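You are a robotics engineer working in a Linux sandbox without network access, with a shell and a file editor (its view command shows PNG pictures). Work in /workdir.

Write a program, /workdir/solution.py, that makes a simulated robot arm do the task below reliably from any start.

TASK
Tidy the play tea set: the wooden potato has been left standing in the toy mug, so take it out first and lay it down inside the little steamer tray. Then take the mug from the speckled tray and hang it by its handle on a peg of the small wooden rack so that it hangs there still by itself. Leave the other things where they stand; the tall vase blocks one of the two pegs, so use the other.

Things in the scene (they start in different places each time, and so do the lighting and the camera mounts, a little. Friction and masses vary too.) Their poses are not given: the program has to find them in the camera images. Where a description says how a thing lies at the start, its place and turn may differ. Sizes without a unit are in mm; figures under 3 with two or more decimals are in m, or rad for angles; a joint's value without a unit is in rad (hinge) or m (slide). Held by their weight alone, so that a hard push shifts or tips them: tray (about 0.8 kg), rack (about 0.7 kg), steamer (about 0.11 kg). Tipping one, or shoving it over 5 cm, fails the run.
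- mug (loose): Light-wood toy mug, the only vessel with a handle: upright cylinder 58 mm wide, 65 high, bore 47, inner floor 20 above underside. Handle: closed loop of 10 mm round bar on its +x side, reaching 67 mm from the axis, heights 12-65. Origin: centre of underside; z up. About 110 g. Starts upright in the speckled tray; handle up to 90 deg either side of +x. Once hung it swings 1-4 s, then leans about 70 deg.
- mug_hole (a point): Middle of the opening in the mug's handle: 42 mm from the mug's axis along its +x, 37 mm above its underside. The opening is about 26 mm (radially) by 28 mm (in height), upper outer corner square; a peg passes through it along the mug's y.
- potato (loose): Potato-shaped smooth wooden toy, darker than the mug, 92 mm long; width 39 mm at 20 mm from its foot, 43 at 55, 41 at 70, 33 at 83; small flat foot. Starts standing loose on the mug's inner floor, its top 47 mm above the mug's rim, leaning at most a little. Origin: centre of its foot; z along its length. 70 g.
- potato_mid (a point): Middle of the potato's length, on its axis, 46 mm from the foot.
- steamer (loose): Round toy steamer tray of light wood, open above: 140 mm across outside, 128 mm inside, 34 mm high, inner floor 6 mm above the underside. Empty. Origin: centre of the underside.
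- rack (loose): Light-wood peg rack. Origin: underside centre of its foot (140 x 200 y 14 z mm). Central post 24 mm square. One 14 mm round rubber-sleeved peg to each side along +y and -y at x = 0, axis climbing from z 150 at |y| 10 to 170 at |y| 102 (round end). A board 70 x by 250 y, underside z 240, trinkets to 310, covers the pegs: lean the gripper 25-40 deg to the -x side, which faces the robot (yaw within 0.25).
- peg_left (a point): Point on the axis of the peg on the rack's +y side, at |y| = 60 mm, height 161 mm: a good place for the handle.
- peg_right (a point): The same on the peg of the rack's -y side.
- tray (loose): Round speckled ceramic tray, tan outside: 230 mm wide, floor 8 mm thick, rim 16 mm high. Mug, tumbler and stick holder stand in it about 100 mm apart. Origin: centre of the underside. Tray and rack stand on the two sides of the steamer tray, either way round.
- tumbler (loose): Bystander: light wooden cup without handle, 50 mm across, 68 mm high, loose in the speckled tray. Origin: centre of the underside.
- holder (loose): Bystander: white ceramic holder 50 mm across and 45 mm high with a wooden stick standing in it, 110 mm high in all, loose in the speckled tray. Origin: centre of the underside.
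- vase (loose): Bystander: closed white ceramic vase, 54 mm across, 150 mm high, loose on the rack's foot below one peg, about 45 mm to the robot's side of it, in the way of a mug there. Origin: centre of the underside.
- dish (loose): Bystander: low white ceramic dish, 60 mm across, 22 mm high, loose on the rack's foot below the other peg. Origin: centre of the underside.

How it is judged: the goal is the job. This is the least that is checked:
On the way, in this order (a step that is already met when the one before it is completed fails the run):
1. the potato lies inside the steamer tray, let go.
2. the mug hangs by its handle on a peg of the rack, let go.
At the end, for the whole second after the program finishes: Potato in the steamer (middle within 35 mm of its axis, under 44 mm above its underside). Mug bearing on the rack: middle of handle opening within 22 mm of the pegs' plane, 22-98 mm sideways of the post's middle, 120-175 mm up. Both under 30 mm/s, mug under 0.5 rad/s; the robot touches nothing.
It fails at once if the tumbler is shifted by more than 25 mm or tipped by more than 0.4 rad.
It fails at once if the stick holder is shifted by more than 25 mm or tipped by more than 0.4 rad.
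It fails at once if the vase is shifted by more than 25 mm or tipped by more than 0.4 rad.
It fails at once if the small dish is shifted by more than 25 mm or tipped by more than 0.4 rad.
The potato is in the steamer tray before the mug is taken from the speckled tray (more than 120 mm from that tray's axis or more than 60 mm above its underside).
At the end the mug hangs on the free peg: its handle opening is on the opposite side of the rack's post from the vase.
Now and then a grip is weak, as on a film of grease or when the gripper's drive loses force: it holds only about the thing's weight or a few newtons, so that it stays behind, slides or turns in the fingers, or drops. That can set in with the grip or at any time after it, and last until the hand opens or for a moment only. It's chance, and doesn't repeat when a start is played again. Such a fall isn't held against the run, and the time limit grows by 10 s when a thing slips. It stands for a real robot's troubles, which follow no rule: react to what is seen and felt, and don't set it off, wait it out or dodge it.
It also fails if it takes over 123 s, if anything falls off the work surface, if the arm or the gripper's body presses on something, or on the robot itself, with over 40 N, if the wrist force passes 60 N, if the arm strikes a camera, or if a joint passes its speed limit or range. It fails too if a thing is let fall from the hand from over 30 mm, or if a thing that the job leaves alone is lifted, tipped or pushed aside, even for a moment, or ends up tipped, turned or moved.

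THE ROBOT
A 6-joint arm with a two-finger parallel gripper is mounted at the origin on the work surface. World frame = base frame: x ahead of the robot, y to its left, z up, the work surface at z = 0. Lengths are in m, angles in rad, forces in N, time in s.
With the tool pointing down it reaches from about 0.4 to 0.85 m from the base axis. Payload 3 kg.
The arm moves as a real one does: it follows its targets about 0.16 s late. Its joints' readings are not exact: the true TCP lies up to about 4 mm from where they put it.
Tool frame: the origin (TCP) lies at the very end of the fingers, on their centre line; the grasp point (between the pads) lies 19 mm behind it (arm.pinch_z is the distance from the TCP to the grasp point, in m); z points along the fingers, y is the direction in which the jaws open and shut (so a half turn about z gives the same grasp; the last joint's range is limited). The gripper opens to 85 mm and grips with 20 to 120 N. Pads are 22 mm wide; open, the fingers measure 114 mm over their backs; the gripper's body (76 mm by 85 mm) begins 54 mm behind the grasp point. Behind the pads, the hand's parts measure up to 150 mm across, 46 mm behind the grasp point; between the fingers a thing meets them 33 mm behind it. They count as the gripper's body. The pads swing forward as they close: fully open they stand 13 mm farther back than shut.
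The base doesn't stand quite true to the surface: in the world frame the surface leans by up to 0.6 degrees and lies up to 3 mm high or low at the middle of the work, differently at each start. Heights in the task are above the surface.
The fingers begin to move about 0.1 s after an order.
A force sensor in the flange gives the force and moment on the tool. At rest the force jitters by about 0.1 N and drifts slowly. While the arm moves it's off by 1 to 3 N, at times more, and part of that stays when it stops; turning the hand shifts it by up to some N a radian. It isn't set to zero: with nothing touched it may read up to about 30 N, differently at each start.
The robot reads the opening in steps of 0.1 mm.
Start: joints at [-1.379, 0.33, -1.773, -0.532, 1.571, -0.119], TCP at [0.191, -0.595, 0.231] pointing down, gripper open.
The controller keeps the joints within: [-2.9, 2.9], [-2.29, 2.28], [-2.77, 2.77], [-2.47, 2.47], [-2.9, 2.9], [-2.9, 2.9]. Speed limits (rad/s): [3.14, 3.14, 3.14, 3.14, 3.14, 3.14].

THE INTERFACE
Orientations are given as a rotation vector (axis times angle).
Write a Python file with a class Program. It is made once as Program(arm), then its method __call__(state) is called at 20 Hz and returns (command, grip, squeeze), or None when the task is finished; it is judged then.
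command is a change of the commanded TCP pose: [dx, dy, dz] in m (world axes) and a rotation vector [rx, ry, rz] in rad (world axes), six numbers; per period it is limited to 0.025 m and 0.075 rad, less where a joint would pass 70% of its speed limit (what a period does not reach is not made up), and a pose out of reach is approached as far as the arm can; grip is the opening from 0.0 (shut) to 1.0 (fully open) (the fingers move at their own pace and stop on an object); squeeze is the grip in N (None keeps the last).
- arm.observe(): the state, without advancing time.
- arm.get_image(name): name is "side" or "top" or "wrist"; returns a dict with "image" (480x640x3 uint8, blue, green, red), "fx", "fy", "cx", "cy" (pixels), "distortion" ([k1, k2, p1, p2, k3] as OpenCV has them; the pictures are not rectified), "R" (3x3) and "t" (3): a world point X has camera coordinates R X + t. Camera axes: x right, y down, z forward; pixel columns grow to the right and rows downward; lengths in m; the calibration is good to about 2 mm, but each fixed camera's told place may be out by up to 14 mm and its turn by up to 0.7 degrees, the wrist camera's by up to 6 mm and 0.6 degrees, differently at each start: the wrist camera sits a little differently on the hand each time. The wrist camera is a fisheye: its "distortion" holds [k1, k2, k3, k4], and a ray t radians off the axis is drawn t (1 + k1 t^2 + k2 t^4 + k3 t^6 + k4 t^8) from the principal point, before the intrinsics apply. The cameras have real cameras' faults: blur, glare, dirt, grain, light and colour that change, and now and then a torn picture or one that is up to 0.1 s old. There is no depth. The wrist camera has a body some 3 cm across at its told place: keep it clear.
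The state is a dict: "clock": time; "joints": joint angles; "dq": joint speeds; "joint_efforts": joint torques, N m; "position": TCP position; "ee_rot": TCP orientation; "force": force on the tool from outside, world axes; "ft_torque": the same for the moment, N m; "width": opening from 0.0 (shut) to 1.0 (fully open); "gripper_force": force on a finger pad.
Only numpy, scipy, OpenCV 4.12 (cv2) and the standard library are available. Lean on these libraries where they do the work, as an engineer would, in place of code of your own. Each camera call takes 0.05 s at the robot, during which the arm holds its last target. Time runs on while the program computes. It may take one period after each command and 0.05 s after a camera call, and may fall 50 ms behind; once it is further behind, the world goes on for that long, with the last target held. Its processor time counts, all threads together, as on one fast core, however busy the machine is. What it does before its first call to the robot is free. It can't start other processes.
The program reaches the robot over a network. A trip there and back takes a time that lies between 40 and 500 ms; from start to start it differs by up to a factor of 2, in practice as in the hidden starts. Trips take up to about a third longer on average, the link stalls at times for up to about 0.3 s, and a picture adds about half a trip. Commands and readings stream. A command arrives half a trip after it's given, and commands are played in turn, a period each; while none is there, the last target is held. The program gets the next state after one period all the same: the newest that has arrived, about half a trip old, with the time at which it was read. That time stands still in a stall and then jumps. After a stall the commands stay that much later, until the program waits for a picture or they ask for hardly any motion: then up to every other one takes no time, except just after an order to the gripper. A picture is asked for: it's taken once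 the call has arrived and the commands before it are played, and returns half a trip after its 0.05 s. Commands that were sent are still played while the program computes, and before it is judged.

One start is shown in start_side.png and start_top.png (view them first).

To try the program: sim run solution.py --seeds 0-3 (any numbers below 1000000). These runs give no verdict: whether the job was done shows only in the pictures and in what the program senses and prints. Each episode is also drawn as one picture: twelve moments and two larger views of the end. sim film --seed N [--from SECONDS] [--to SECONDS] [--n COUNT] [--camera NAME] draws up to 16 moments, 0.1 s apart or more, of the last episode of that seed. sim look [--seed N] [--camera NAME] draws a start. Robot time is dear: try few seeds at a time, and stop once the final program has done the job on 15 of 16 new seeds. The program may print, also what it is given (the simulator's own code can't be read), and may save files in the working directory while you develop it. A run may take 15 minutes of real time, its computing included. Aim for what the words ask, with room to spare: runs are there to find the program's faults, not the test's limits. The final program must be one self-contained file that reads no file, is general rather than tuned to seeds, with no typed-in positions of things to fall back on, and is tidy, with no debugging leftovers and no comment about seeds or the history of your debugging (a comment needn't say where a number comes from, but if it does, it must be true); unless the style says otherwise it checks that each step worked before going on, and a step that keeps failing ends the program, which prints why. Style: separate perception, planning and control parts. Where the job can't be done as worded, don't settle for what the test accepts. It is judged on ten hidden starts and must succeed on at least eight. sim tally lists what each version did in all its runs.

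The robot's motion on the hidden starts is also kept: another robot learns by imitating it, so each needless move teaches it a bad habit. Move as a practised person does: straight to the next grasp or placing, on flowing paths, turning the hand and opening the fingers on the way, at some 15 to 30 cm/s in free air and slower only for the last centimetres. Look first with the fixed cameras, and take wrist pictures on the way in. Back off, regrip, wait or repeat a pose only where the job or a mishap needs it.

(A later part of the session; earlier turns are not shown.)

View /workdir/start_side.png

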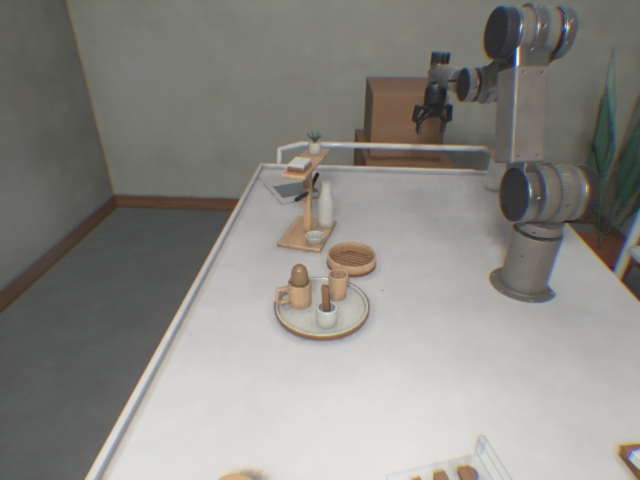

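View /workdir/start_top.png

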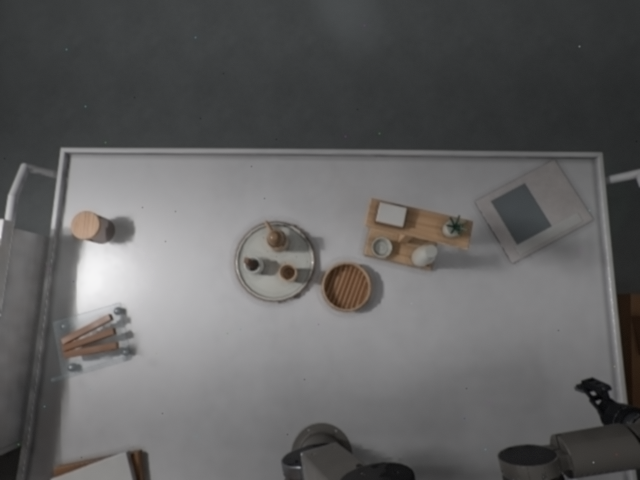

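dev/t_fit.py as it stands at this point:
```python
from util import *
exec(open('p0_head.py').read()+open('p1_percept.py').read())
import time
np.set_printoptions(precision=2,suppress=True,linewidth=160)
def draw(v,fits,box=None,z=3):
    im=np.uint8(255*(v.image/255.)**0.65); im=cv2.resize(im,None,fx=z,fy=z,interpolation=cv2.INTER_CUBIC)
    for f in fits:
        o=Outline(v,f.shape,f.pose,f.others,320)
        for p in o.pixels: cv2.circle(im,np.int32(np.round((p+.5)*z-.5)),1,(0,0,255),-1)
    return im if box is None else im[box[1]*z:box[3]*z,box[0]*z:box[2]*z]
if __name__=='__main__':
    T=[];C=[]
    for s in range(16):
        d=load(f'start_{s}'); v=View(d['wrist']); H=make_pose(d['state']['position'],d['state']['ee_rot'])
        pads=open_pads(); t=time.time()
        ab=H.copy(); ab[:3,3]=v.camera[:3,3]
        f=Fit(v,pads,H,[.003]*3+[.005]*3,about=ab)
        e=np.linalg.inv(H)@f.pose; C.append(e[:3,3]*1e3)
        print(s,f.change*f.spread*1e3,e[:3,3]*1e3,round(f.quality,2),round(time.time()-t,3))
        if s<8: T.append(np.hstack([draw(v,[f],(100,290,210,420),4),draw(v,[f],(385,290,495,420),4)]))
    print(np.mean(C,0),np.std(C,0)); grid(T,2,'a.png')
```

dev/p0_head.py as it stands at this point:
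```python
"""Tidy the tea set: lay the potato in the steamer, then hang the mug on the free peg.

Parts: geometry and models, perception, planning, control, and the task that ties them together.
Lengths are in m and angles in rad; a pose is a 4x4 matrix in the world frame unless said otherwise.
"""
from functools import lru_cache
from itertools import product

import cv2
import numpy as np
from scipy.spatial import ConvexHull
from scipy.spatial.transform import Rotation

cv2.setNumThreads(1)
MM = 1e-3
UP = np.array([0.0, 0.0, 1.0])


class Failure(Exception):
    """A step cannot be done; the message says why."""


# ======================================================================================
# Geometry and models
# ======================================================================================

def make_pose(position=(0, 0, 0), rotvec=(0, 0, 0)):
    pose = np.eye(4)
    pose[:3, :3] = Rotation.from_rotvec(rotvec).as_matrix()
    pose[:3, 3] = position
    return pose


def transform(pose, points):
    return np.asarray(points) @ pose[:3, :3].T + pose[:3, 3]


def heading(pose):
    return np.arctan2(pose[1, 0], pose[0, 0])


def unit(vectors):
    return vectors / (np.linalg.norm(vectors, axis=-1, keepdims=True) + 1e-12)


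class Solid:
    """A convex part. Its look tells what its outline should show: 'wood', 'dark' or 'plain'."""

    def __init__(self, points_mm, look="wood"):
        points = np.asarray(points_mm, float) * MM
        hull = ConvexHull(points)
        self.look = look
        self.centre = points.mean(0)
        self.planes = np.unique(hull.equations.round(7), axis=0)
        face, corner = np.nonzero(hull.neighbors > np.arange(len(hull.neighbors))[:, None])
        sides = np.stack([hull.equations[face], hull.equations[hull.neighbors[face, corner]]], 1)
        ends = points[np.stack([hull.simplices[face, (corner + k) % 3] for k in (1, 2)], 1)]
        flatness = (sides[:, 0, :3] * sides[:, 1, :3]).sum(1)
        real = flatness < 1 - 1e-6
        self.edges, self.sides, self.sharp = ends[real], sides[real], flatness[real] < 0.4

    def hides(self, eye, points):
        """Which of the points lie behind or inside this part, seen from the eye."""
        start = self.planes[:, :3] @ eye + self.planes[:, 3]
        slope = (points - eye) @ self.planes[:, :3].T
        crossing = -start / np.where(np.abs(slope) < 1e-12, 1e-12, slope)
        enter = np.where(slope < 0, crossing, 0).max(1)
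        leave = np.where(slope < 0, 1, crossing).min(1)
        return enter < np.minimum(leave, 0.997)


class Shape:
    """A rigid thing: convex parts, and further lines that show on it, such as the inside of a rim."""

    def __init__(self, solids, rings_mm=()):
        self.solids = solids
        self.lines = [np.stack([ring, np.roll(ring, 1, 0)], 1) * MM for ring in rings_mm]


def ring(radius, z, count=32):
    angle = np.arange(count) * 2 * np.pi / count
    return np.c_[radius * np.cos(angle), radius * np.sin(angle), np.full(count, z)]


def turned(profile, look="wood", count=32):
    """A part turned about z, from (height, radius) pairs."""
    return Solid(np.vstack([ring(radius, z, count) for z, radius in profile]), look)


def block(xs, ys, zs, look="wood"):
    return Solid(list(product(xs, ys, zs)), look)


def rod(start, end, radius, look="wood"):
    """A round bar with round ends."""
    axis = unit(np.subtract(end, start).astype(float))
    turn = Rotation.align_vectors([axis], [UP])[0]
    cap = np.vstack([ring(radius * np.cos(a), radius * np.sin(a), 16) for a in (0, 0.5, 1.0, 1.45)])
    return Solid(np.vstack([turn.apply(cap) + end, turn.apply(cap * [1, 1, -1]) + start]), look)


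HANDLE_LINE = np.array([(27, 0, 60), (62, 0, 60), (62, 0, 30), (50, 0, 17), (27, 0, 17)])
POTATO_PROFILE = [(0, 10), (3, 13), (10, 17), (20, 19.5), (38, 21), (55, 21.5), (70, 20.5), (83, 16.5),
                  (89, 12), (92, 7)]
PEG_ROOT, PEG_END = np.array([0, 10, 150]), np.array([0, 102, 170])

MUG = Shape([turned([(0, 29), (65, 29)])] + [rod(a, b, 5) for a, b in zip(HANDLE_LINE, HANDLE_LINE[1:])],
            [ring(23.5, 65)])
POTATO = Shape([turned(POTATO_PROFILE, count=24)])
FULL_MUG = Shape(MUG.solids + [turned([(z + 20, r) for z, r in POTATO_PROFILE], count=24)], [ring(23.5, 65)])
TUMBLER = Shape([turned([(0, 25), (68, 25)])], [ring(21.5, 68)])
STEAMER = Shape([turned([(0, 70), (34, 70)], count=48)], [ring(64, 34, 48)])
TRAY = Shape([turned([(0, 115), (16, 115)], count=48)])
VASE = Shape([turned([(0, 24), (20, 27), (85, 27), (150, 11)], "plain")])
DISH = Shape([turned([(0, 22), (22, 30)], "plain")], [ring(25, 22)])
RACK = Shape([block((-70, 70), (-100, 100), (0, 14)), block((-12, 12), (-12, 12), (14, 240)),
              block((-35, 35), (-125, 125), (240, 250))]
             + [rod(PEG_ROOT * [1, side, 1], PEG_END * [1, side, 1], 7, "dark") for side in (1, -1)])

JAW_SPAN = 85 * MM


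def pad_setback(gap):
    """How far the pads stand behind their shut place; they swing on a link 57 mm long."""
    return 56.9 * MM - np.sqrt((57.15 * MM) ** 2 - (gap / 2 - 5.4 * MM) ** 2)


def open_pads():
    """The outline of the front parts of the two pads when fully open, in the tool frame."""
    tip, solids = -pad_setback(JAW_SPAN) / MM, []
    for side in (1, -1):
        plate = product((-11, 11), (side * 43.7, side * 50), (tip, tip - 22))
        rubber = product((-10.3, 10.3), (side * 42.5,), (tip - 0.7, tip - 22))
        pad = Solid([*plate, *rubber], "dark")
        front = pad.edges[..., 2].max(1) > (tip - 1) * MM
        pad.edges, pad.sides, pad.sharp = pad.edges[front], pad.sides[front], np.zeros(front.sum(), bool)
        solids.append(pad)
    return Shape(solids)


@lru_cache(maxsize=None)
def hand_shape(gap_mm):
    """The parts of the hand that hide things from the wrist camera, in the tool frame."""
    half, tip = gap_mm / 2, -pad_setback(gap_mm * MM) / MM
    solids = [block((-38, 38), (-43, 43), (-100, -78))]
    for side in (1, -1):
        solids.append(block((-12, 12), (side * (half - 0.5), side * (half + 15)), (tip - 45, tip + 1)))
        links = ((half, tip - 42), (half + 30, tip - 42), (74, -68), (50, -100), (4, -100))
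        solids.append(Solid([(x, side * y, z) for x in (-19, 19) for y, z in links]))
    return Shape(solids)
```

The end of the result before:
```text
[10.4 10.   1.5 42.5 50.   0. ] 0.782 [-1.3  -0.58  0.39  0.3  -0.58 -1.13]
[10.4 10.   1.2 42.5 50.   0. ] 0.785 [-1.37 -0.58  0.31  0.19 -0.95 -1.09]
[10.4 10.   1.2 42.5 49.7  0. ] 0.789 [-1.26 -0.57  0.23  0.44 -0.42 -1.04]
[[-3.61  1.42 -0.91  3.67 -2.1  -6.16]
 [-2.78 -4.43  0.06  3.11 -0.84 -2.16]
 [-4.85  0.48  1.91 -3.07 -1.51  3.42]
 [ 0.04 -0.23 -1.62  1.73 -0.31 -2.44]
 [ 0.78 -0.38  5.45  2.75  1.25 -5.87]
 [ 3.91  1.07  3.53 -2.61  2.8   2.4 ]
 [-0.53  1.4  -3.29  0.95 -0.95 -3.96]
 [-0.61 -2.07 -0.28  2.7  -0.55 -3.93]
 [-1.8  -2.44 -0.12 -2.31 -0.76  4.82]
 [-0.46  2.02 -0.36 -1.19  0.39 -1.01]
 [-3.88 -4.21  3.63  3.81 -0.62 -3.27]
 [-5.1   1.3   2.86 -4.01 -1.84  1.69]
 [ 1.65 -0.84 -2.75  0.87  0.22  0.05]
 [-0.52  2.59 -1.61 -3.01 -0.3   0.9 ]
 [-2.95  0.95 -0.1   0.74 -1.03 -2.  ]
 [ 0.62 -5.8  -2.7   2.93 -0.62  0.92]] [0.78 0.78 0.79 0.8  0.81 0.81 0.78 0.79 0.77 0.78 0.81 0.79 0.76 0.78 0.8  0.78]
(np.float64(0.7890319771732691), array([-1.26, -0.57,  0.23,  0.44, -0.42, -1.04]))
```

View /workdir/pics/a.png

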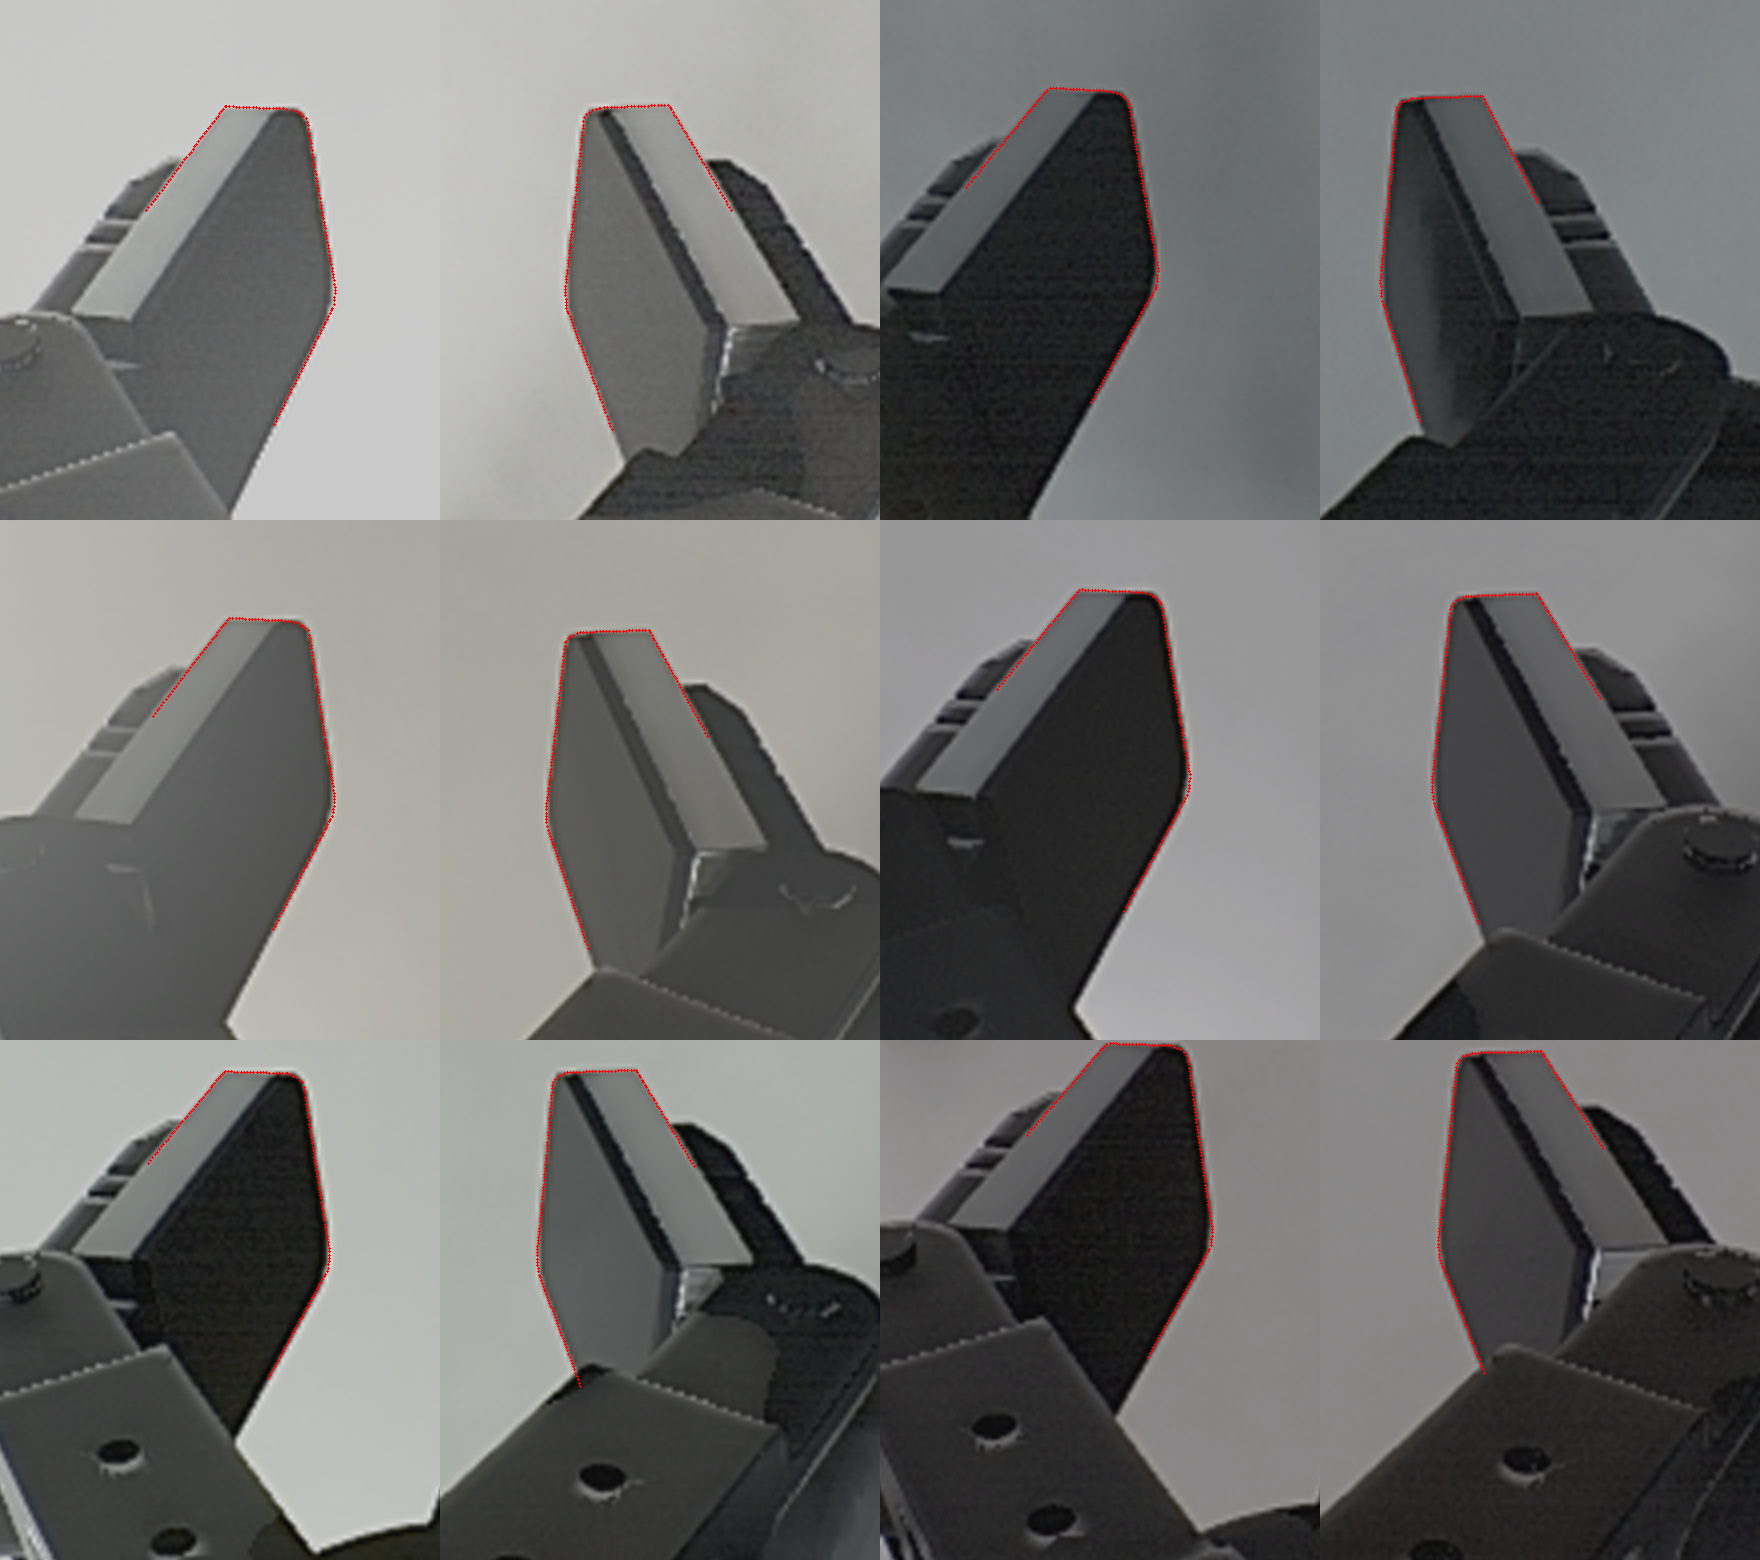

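```bash
cd /workdir/dev; python3 - <<'E'
s=open('p0_head.py').read()
a=s.index('        plate = product'); b=s.index('        pad.edges, pad.sides, pad.sharp')
s=s[:a]+'''        pad = Solid([(edge * x, side * y, z) for edge in (1, -1)
                     for y, half in ((42.5, 10), (43.5, 10.4), (49.7, 10.4))
                     for x, z in ((half - 1.2, tip), (half, tip - 1.2), (half, tip - 20))], "dark")
        front = pad.edges[..., 2].max(1) > (tip - 10) * MM
'''+s[b:]
open('p0_head.py','w').write(s)
E
cat > p2_survey.py <<'E'
class Plan:
    """A view resampled onto level planes over the arm's reach, for matching things seen from above."""

    CELL = 3 * MM

    def __init__(self, view):
        self.view = view
        self.xy = np.stack(np.meshgrid(np.arange(0.25, 0.92, self.CELL), np.arange(-0.6, 0.6, self.CELL),
                                       indexing="ij"), -1)
        self._pixels = {}

    def level(self, image, height):
        if height not in self._pixels:
            self._pixels[height] = self.view.project(np.dstack([self.xy, np.full(self.xy.shape[:2], height)]))
        return sample(image, self._pixels[height])

    def window(self, radius, yaw=0.0):
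        """Coordinates of a template's cells, in a frame turned by yaw."""
        steps = np.arange(-round(radius / self.CELL), round(radius / self.CELL) + 1) * self.CELL
        x, y = np.meshgrid(steps, steps, indexing="ij")
        return x * np.cos(yaw) + y * np.sin(yaw), y * np.cos(yaw) - x * np.sin(yaw)

    @staticmethod
    def contrast(level, inside, outside):
        return cv2.filter2D(level, -1, np.float32(inside / inside.sum() - outside / outside.sum()))

    def distance(self, pose):
        return np.linalg.norm(self.xy - pose[:2, 3], axis=-1)

    def best(self, score, allowed=True, height=0.0, yaw=0.0):
        score = np.where(allowed, score, -np.inf)
        cell = np.unravel_index(np.argmax(score), score.shape)
        return score[cell], make_pose([*self.xy[cell], height], yaw * UP)


def best_of(candidates):
    return max(candidates, key=lambda candidate: candidate[0])


def flat_spread(shift, yaw=0.0, height=0.0, tilt=0.0):
    """The spread of a thing that stands on a level surface."""
    return [shift, shift, height, tilt, tilt, yaw]


def find_steamer(plan, wood):
    radius = np.hypot(*plan.window(0.09))
    return plan.best(plan.contrast(plan.level(wood, 0.028), abs(radius - 0.059) < 0.009, abs(radius - 0.08) < 0.006))


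def find_rack(plan, wood):
    def at_yaw(yaw):
        x, y = plan.window(0.14, yaw)
        score = 0
        for height, half_x, half_y in ((0.25, 0.035, 0.125), (0.014, 0.07, 0.1)):
            border = np.maximum(abs(x) - half_x, abs(y) - half_y)
            score += plan.contrast(plan.level(wood, height), abs(border + 0.005) < 0.005, abs(border - 0.005) < 0.005)
        return plan.best(score, yaw=yaw)
    return best_of(map(at_yaw, np.linspace(-0.28, 0.28, 9)))


def find_tray(plan, steamer, rack):
    """The rim shows as edges that run round a circle, beyond the steamer as seen from the rack."""
    light = plan.level(plan.view.light, 0.014)
    along_x, along_y = cv2.Sobel(light, -1, 0, 1), cv2.Sobel(light, -1, 1, 0)
    power = along_x ** 2 + along_y ** 2 + 0.1 ** 2
    x, y = plan.window(0.125)
    rim, angle = abs(np.hypot(x, y) - 0.111) < 0.008, 2 * np.arctan2(y, x)
    score = sum(cv2.filter2D(part / power, -1, np.float32(rim * wave / rim.sum())) for part, wave in
                ((along_x ** 2 - along_y ** 2, np.cos(angle)), (2 * along_x * along_y, np.sin(angle))))
    beyond = (plan.xy[..., 1] - steamer[1, 3]) * (rack[1, 3] - steamer[1, 3]) < 0
    return plan.best(score, beyond & (abs(plan.distance(steamer) - 0.27) < 0.1))


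def find_cups(plan, tray):
    """Mug, tumbler and holder. The mug is the wider wooden one with a handle; the tumbler is dark inside."""
    view, inside = plan.view, plan.distance(tray) < 0.082
    level = np.percentile(plan.level(view.wood, 0.06)[inside], 88)
    wood = plan.level(np.clip(view.wood / level, 0, 1), 0.068)
    light = plan.level(view.light, 0.072)
    radius = np.hypot(*plan.window(0.075))
    hollow = -plan.contrast(light, radius < 0.015, abs(radius - 0.024) < 0.004)
    as_tumbler = plan.contrast(wood, radius < 0.024, abs(radius - 0.038) < 0.006) + hollow
    body = plan.contrast(wood, abs(radius - 0.02) < 0.008, abs(radius - 0.044) < 0.005) - hollow
    bars = cv2.GaussianBlur(wood, (0, 0), 0.5)
    yaws = np.linspace(-1.7, 1.7, 25)
    handles = np.array([plan.contrast(bars, (abs(x - 0.053) < 0.013) & (abs(y) < 0.005),
                                      (abs(x - 0.053) < 0.013) & (abs(abs(y) - 0.02) < 0.006))
                        for x, y in (plan.window(0.075, yaw) for yaw in yaws)])
    as_mug = body + handles.max(0)

    first = plan.best(body + as_tumbler, inside)[1]
    second = plan.best(body + as_tumbler, inside & (plan.distance(first) > 0.07))[1]
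    pairs = [(plan.best(as_mug, plan.distance(a) < 0.012, TRAY_FLOOR),
              plan.best(as_tumbler, plan.distance(b) < 0.012, TRAY_FLOOR)) for a, b in ((first, second), (second, first))]
    (score, mug), (_, tumbler) = max(pairs, key=lambda pair: pair[0][0] + pair[1][0])
    mug = mug @ make_pose(rotvec=yaws[np.argmax(handles[:, plan.distance(mug) < 1e-6])] * UP)
    third = make_pose(3 * tray[:3, 3] - mug[:3, 3] - tumbler[:3, 3])
    return score, mug, tumbler, make_pose([*third[:2, 3], TRAY_FLOOR])


def rack_things(rack, free_side):
    """The vase and the dish on the rack's foot, if the peg on free_side (+1 or -1 along y) is the free one."""
    return [(VASE, rack @ make_pose([-0.045, -0.06 * free_side, 0.014])),
            (DISH, rack @ make_pose([-0.04, 0.06 * free_side, 0.014]))]


E
sed -i 's/^JAW_SPAN = 85 \* MM/TRAY_FLOOR = 8 * MM\nJAW_SPAN = 85 * MM/' p0_head.py
cat > t_sv.py <<'E'
from t_fit import *
exec(open('p2_survey.py').read())
T=[]
for s in range(16):
    d=load(f'start_{s}'); t=time.time(); v=View(d['top']); plan=Plan(v); wood=np.clip(v.wood,0,0.3)
    q1,st=find_steamer(plan,wood); q2,rk=find_rack(plan,wood); q3,tr=find_tray(plan,st,rk); 
    F=[Fit(v,TRAY,tr,flat_spread(.004),search=False)]
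    q4,mug,tum,hol=find_cups(plan,F[0].pose); t1=time.time()-t
    F+=[Fit(v,STEAMER,st,flat_spread(.003),search=False),Fit(v,RACK,rk,flat_spread(.004,.04)),Fit(v,FULL_MUG,mug,flat_spread(.004,.15)),Fit(v,TUMBLER,tum,flat_spread(.003))]
    G=[[Fit(v,sh,p,flat_spread(.006),others=[(RACK,F[2].pose)][:0]) for sh,p in rack_things(F[2].pose,sd)] for sd in (1,-1)]
    sc=[sum(f.quality for f in g) for g in G]; g=G[int(np.argmax(sc))]
    print(s,np.array([q1,q2,q3,q4]),np.array([f.quality for f in F]),np.array(sc),[(np.linalg.inv(F[2].pose)@f.pose)[:2,3]*1e3 for f in g],np.array([np.linalg.norm(f.pose[:2,3]-F[0].pose[:2,3])*1e3 for f in F[3:]]),round(t1,2),round(time.time()-t,2))
    im=draw(v,F+g,z=3); cv2.circle(im,np.int32(v.project(hol[:3,3]+[0,0,.045])*3),8,(0,255,0))
    c=np.int32(v.project(st[:3,3]+[.04,0,0])*3); T.append(im[c[1]-200:c[1]+160,c[0]-480:c[0]+480])
grid(T[:8],2,'a.png'); grid(T[8:],2,'b.png')
E
python3 t_sv.py
```

View /workdir/pics/a.png

View /workdir/pics/b.png

```text
0 [0.19 0.17 0.59 1.23] [0.5  0.54 0.64 0.64 0.57] [0.82 0.59] [array([-48.49, -66.79]), array([-45.5 ,  57.66])] [52.53 53.6 ] 0.46 0.69
1 [0.24 0.17 0.67 0.94] [0.64 0.57 0.68 0.62 0.51] [1.14 1.01] [array([-41.62, -59.72]), array([-47.46,  54.23])] [54.83 85.22] 0.45 0.66
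2 [0.21 0.17 0.52 1.33] [0.6  0.57 0.73 0.46 0.44] [1.18 0.8 ] [array([-38.03, -59.01]), array([-44.75,  63.96])] [59.95 72.17] 0.29 0.43
3 [0.22 0.16 0.62 0.95] [0.48 0.55 0.57 0.5  0.54] [0.74 1.16] [array([-44.6 ,  54.43]), array([-45.9 , -55.49])] [48.53 52.33] 0.31 0.46
4 [0.24 0.19 0.66 1.34] [0.53 0.59 0.66 0.67 0.47] [1. 1.] [array([-43.39,  41.06]), array([-44.79, -54.24])] [42.21 70.07] 0.33 0.47
5 [0.23 0.16 0.73 1.18] [0.51 0.54 0.52 0.59 0.48] [1.27 0.84] [array([-45.98, -62.74]), array([-38.59,  56.65])] [52.96 61.2 ] 0.42 0.62
6 [0.22 0.16 0.7  1.24] [0.58 0.64 0.47 0.61 0.48] [0.94 1.07] [array([-41.33,  40.52]), array([-39.8 , -58.57])] [79.29 61.79] 0.38 0.62
7 [0.24 0.18 0.71 1.03] [0.49 0.53 0.58 0.42 0.38] [1.2  0.94] [array([-35.6 , -65.05]), array([-41.81,  58.93])] [43.59 53.41] 0.37 0.59
8 [0.22 0.17 0.6  1.34] [0.46 0.47 0.7  0.64 0.47] [1.05 0.89] [array([-50.89, -65.23]), array([-49.13,  54.76])] [58.76 71.43] 0.42 0.58
9 [0.24 0.21 0.68 1.  ] [0.48 0.52 0.68 0.56 0.34] [0.79 1.12] [array([-45.8 ,  57.44]), array([-49.35, -65.93])] [63.09 64.24] 0.29 0.43
10 [0.23 0.2  0.61 1.29] [0.47 0.52 0.71 0.72 0.57] [1.02 0.97] [array([-46.7 , -66.13]), array([-50. ,  57.6])] [64.15 45.12] 0.34 0.53
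11 [0.23 0.17 0.59 1.26] [0.47 0.57 0.55 0.45 0.49] [0.96 0.69] [array([-45.23, -56.1 ]), array([-45.12,  60.17])] [63.41 52.  ] 0.45 0.65
12 [0.25 0.17 0.68 1.19] [0.51 0.67 0.69 0.48 0.5 ] [1.13 0.94] [array([-34.82, -67.73]), array([-43.41,  59.14])] [50.49 67.26] 0.42 0.64
13 [0.24 0.15 0.64 1.28] [0.53 0.58 0.68 0.57 0.44] [1.12 0.9 ] [array([-39.63, -67.11]), array([-46.15,  58.01])] [53.27 76.6 ] 0.45 0.62
14 [0.24 0.23 0.65 0.98] [0.59 0.61 0.8  0.58 0.47] [1.14 0.97] [array([-47.48, -61.1 ]), array([-43.29,  60.98])] [57.57 40.77] 0.33 0.52
15 [0.24 0.2  0.68 0.95] [0.56 0.65 0.74 0.61 0.26] [1.23 0.82] [array([-46.48, -59.78]), array([-48.07,  63.69])] [60.1  68.82] 0.38 0.58
```

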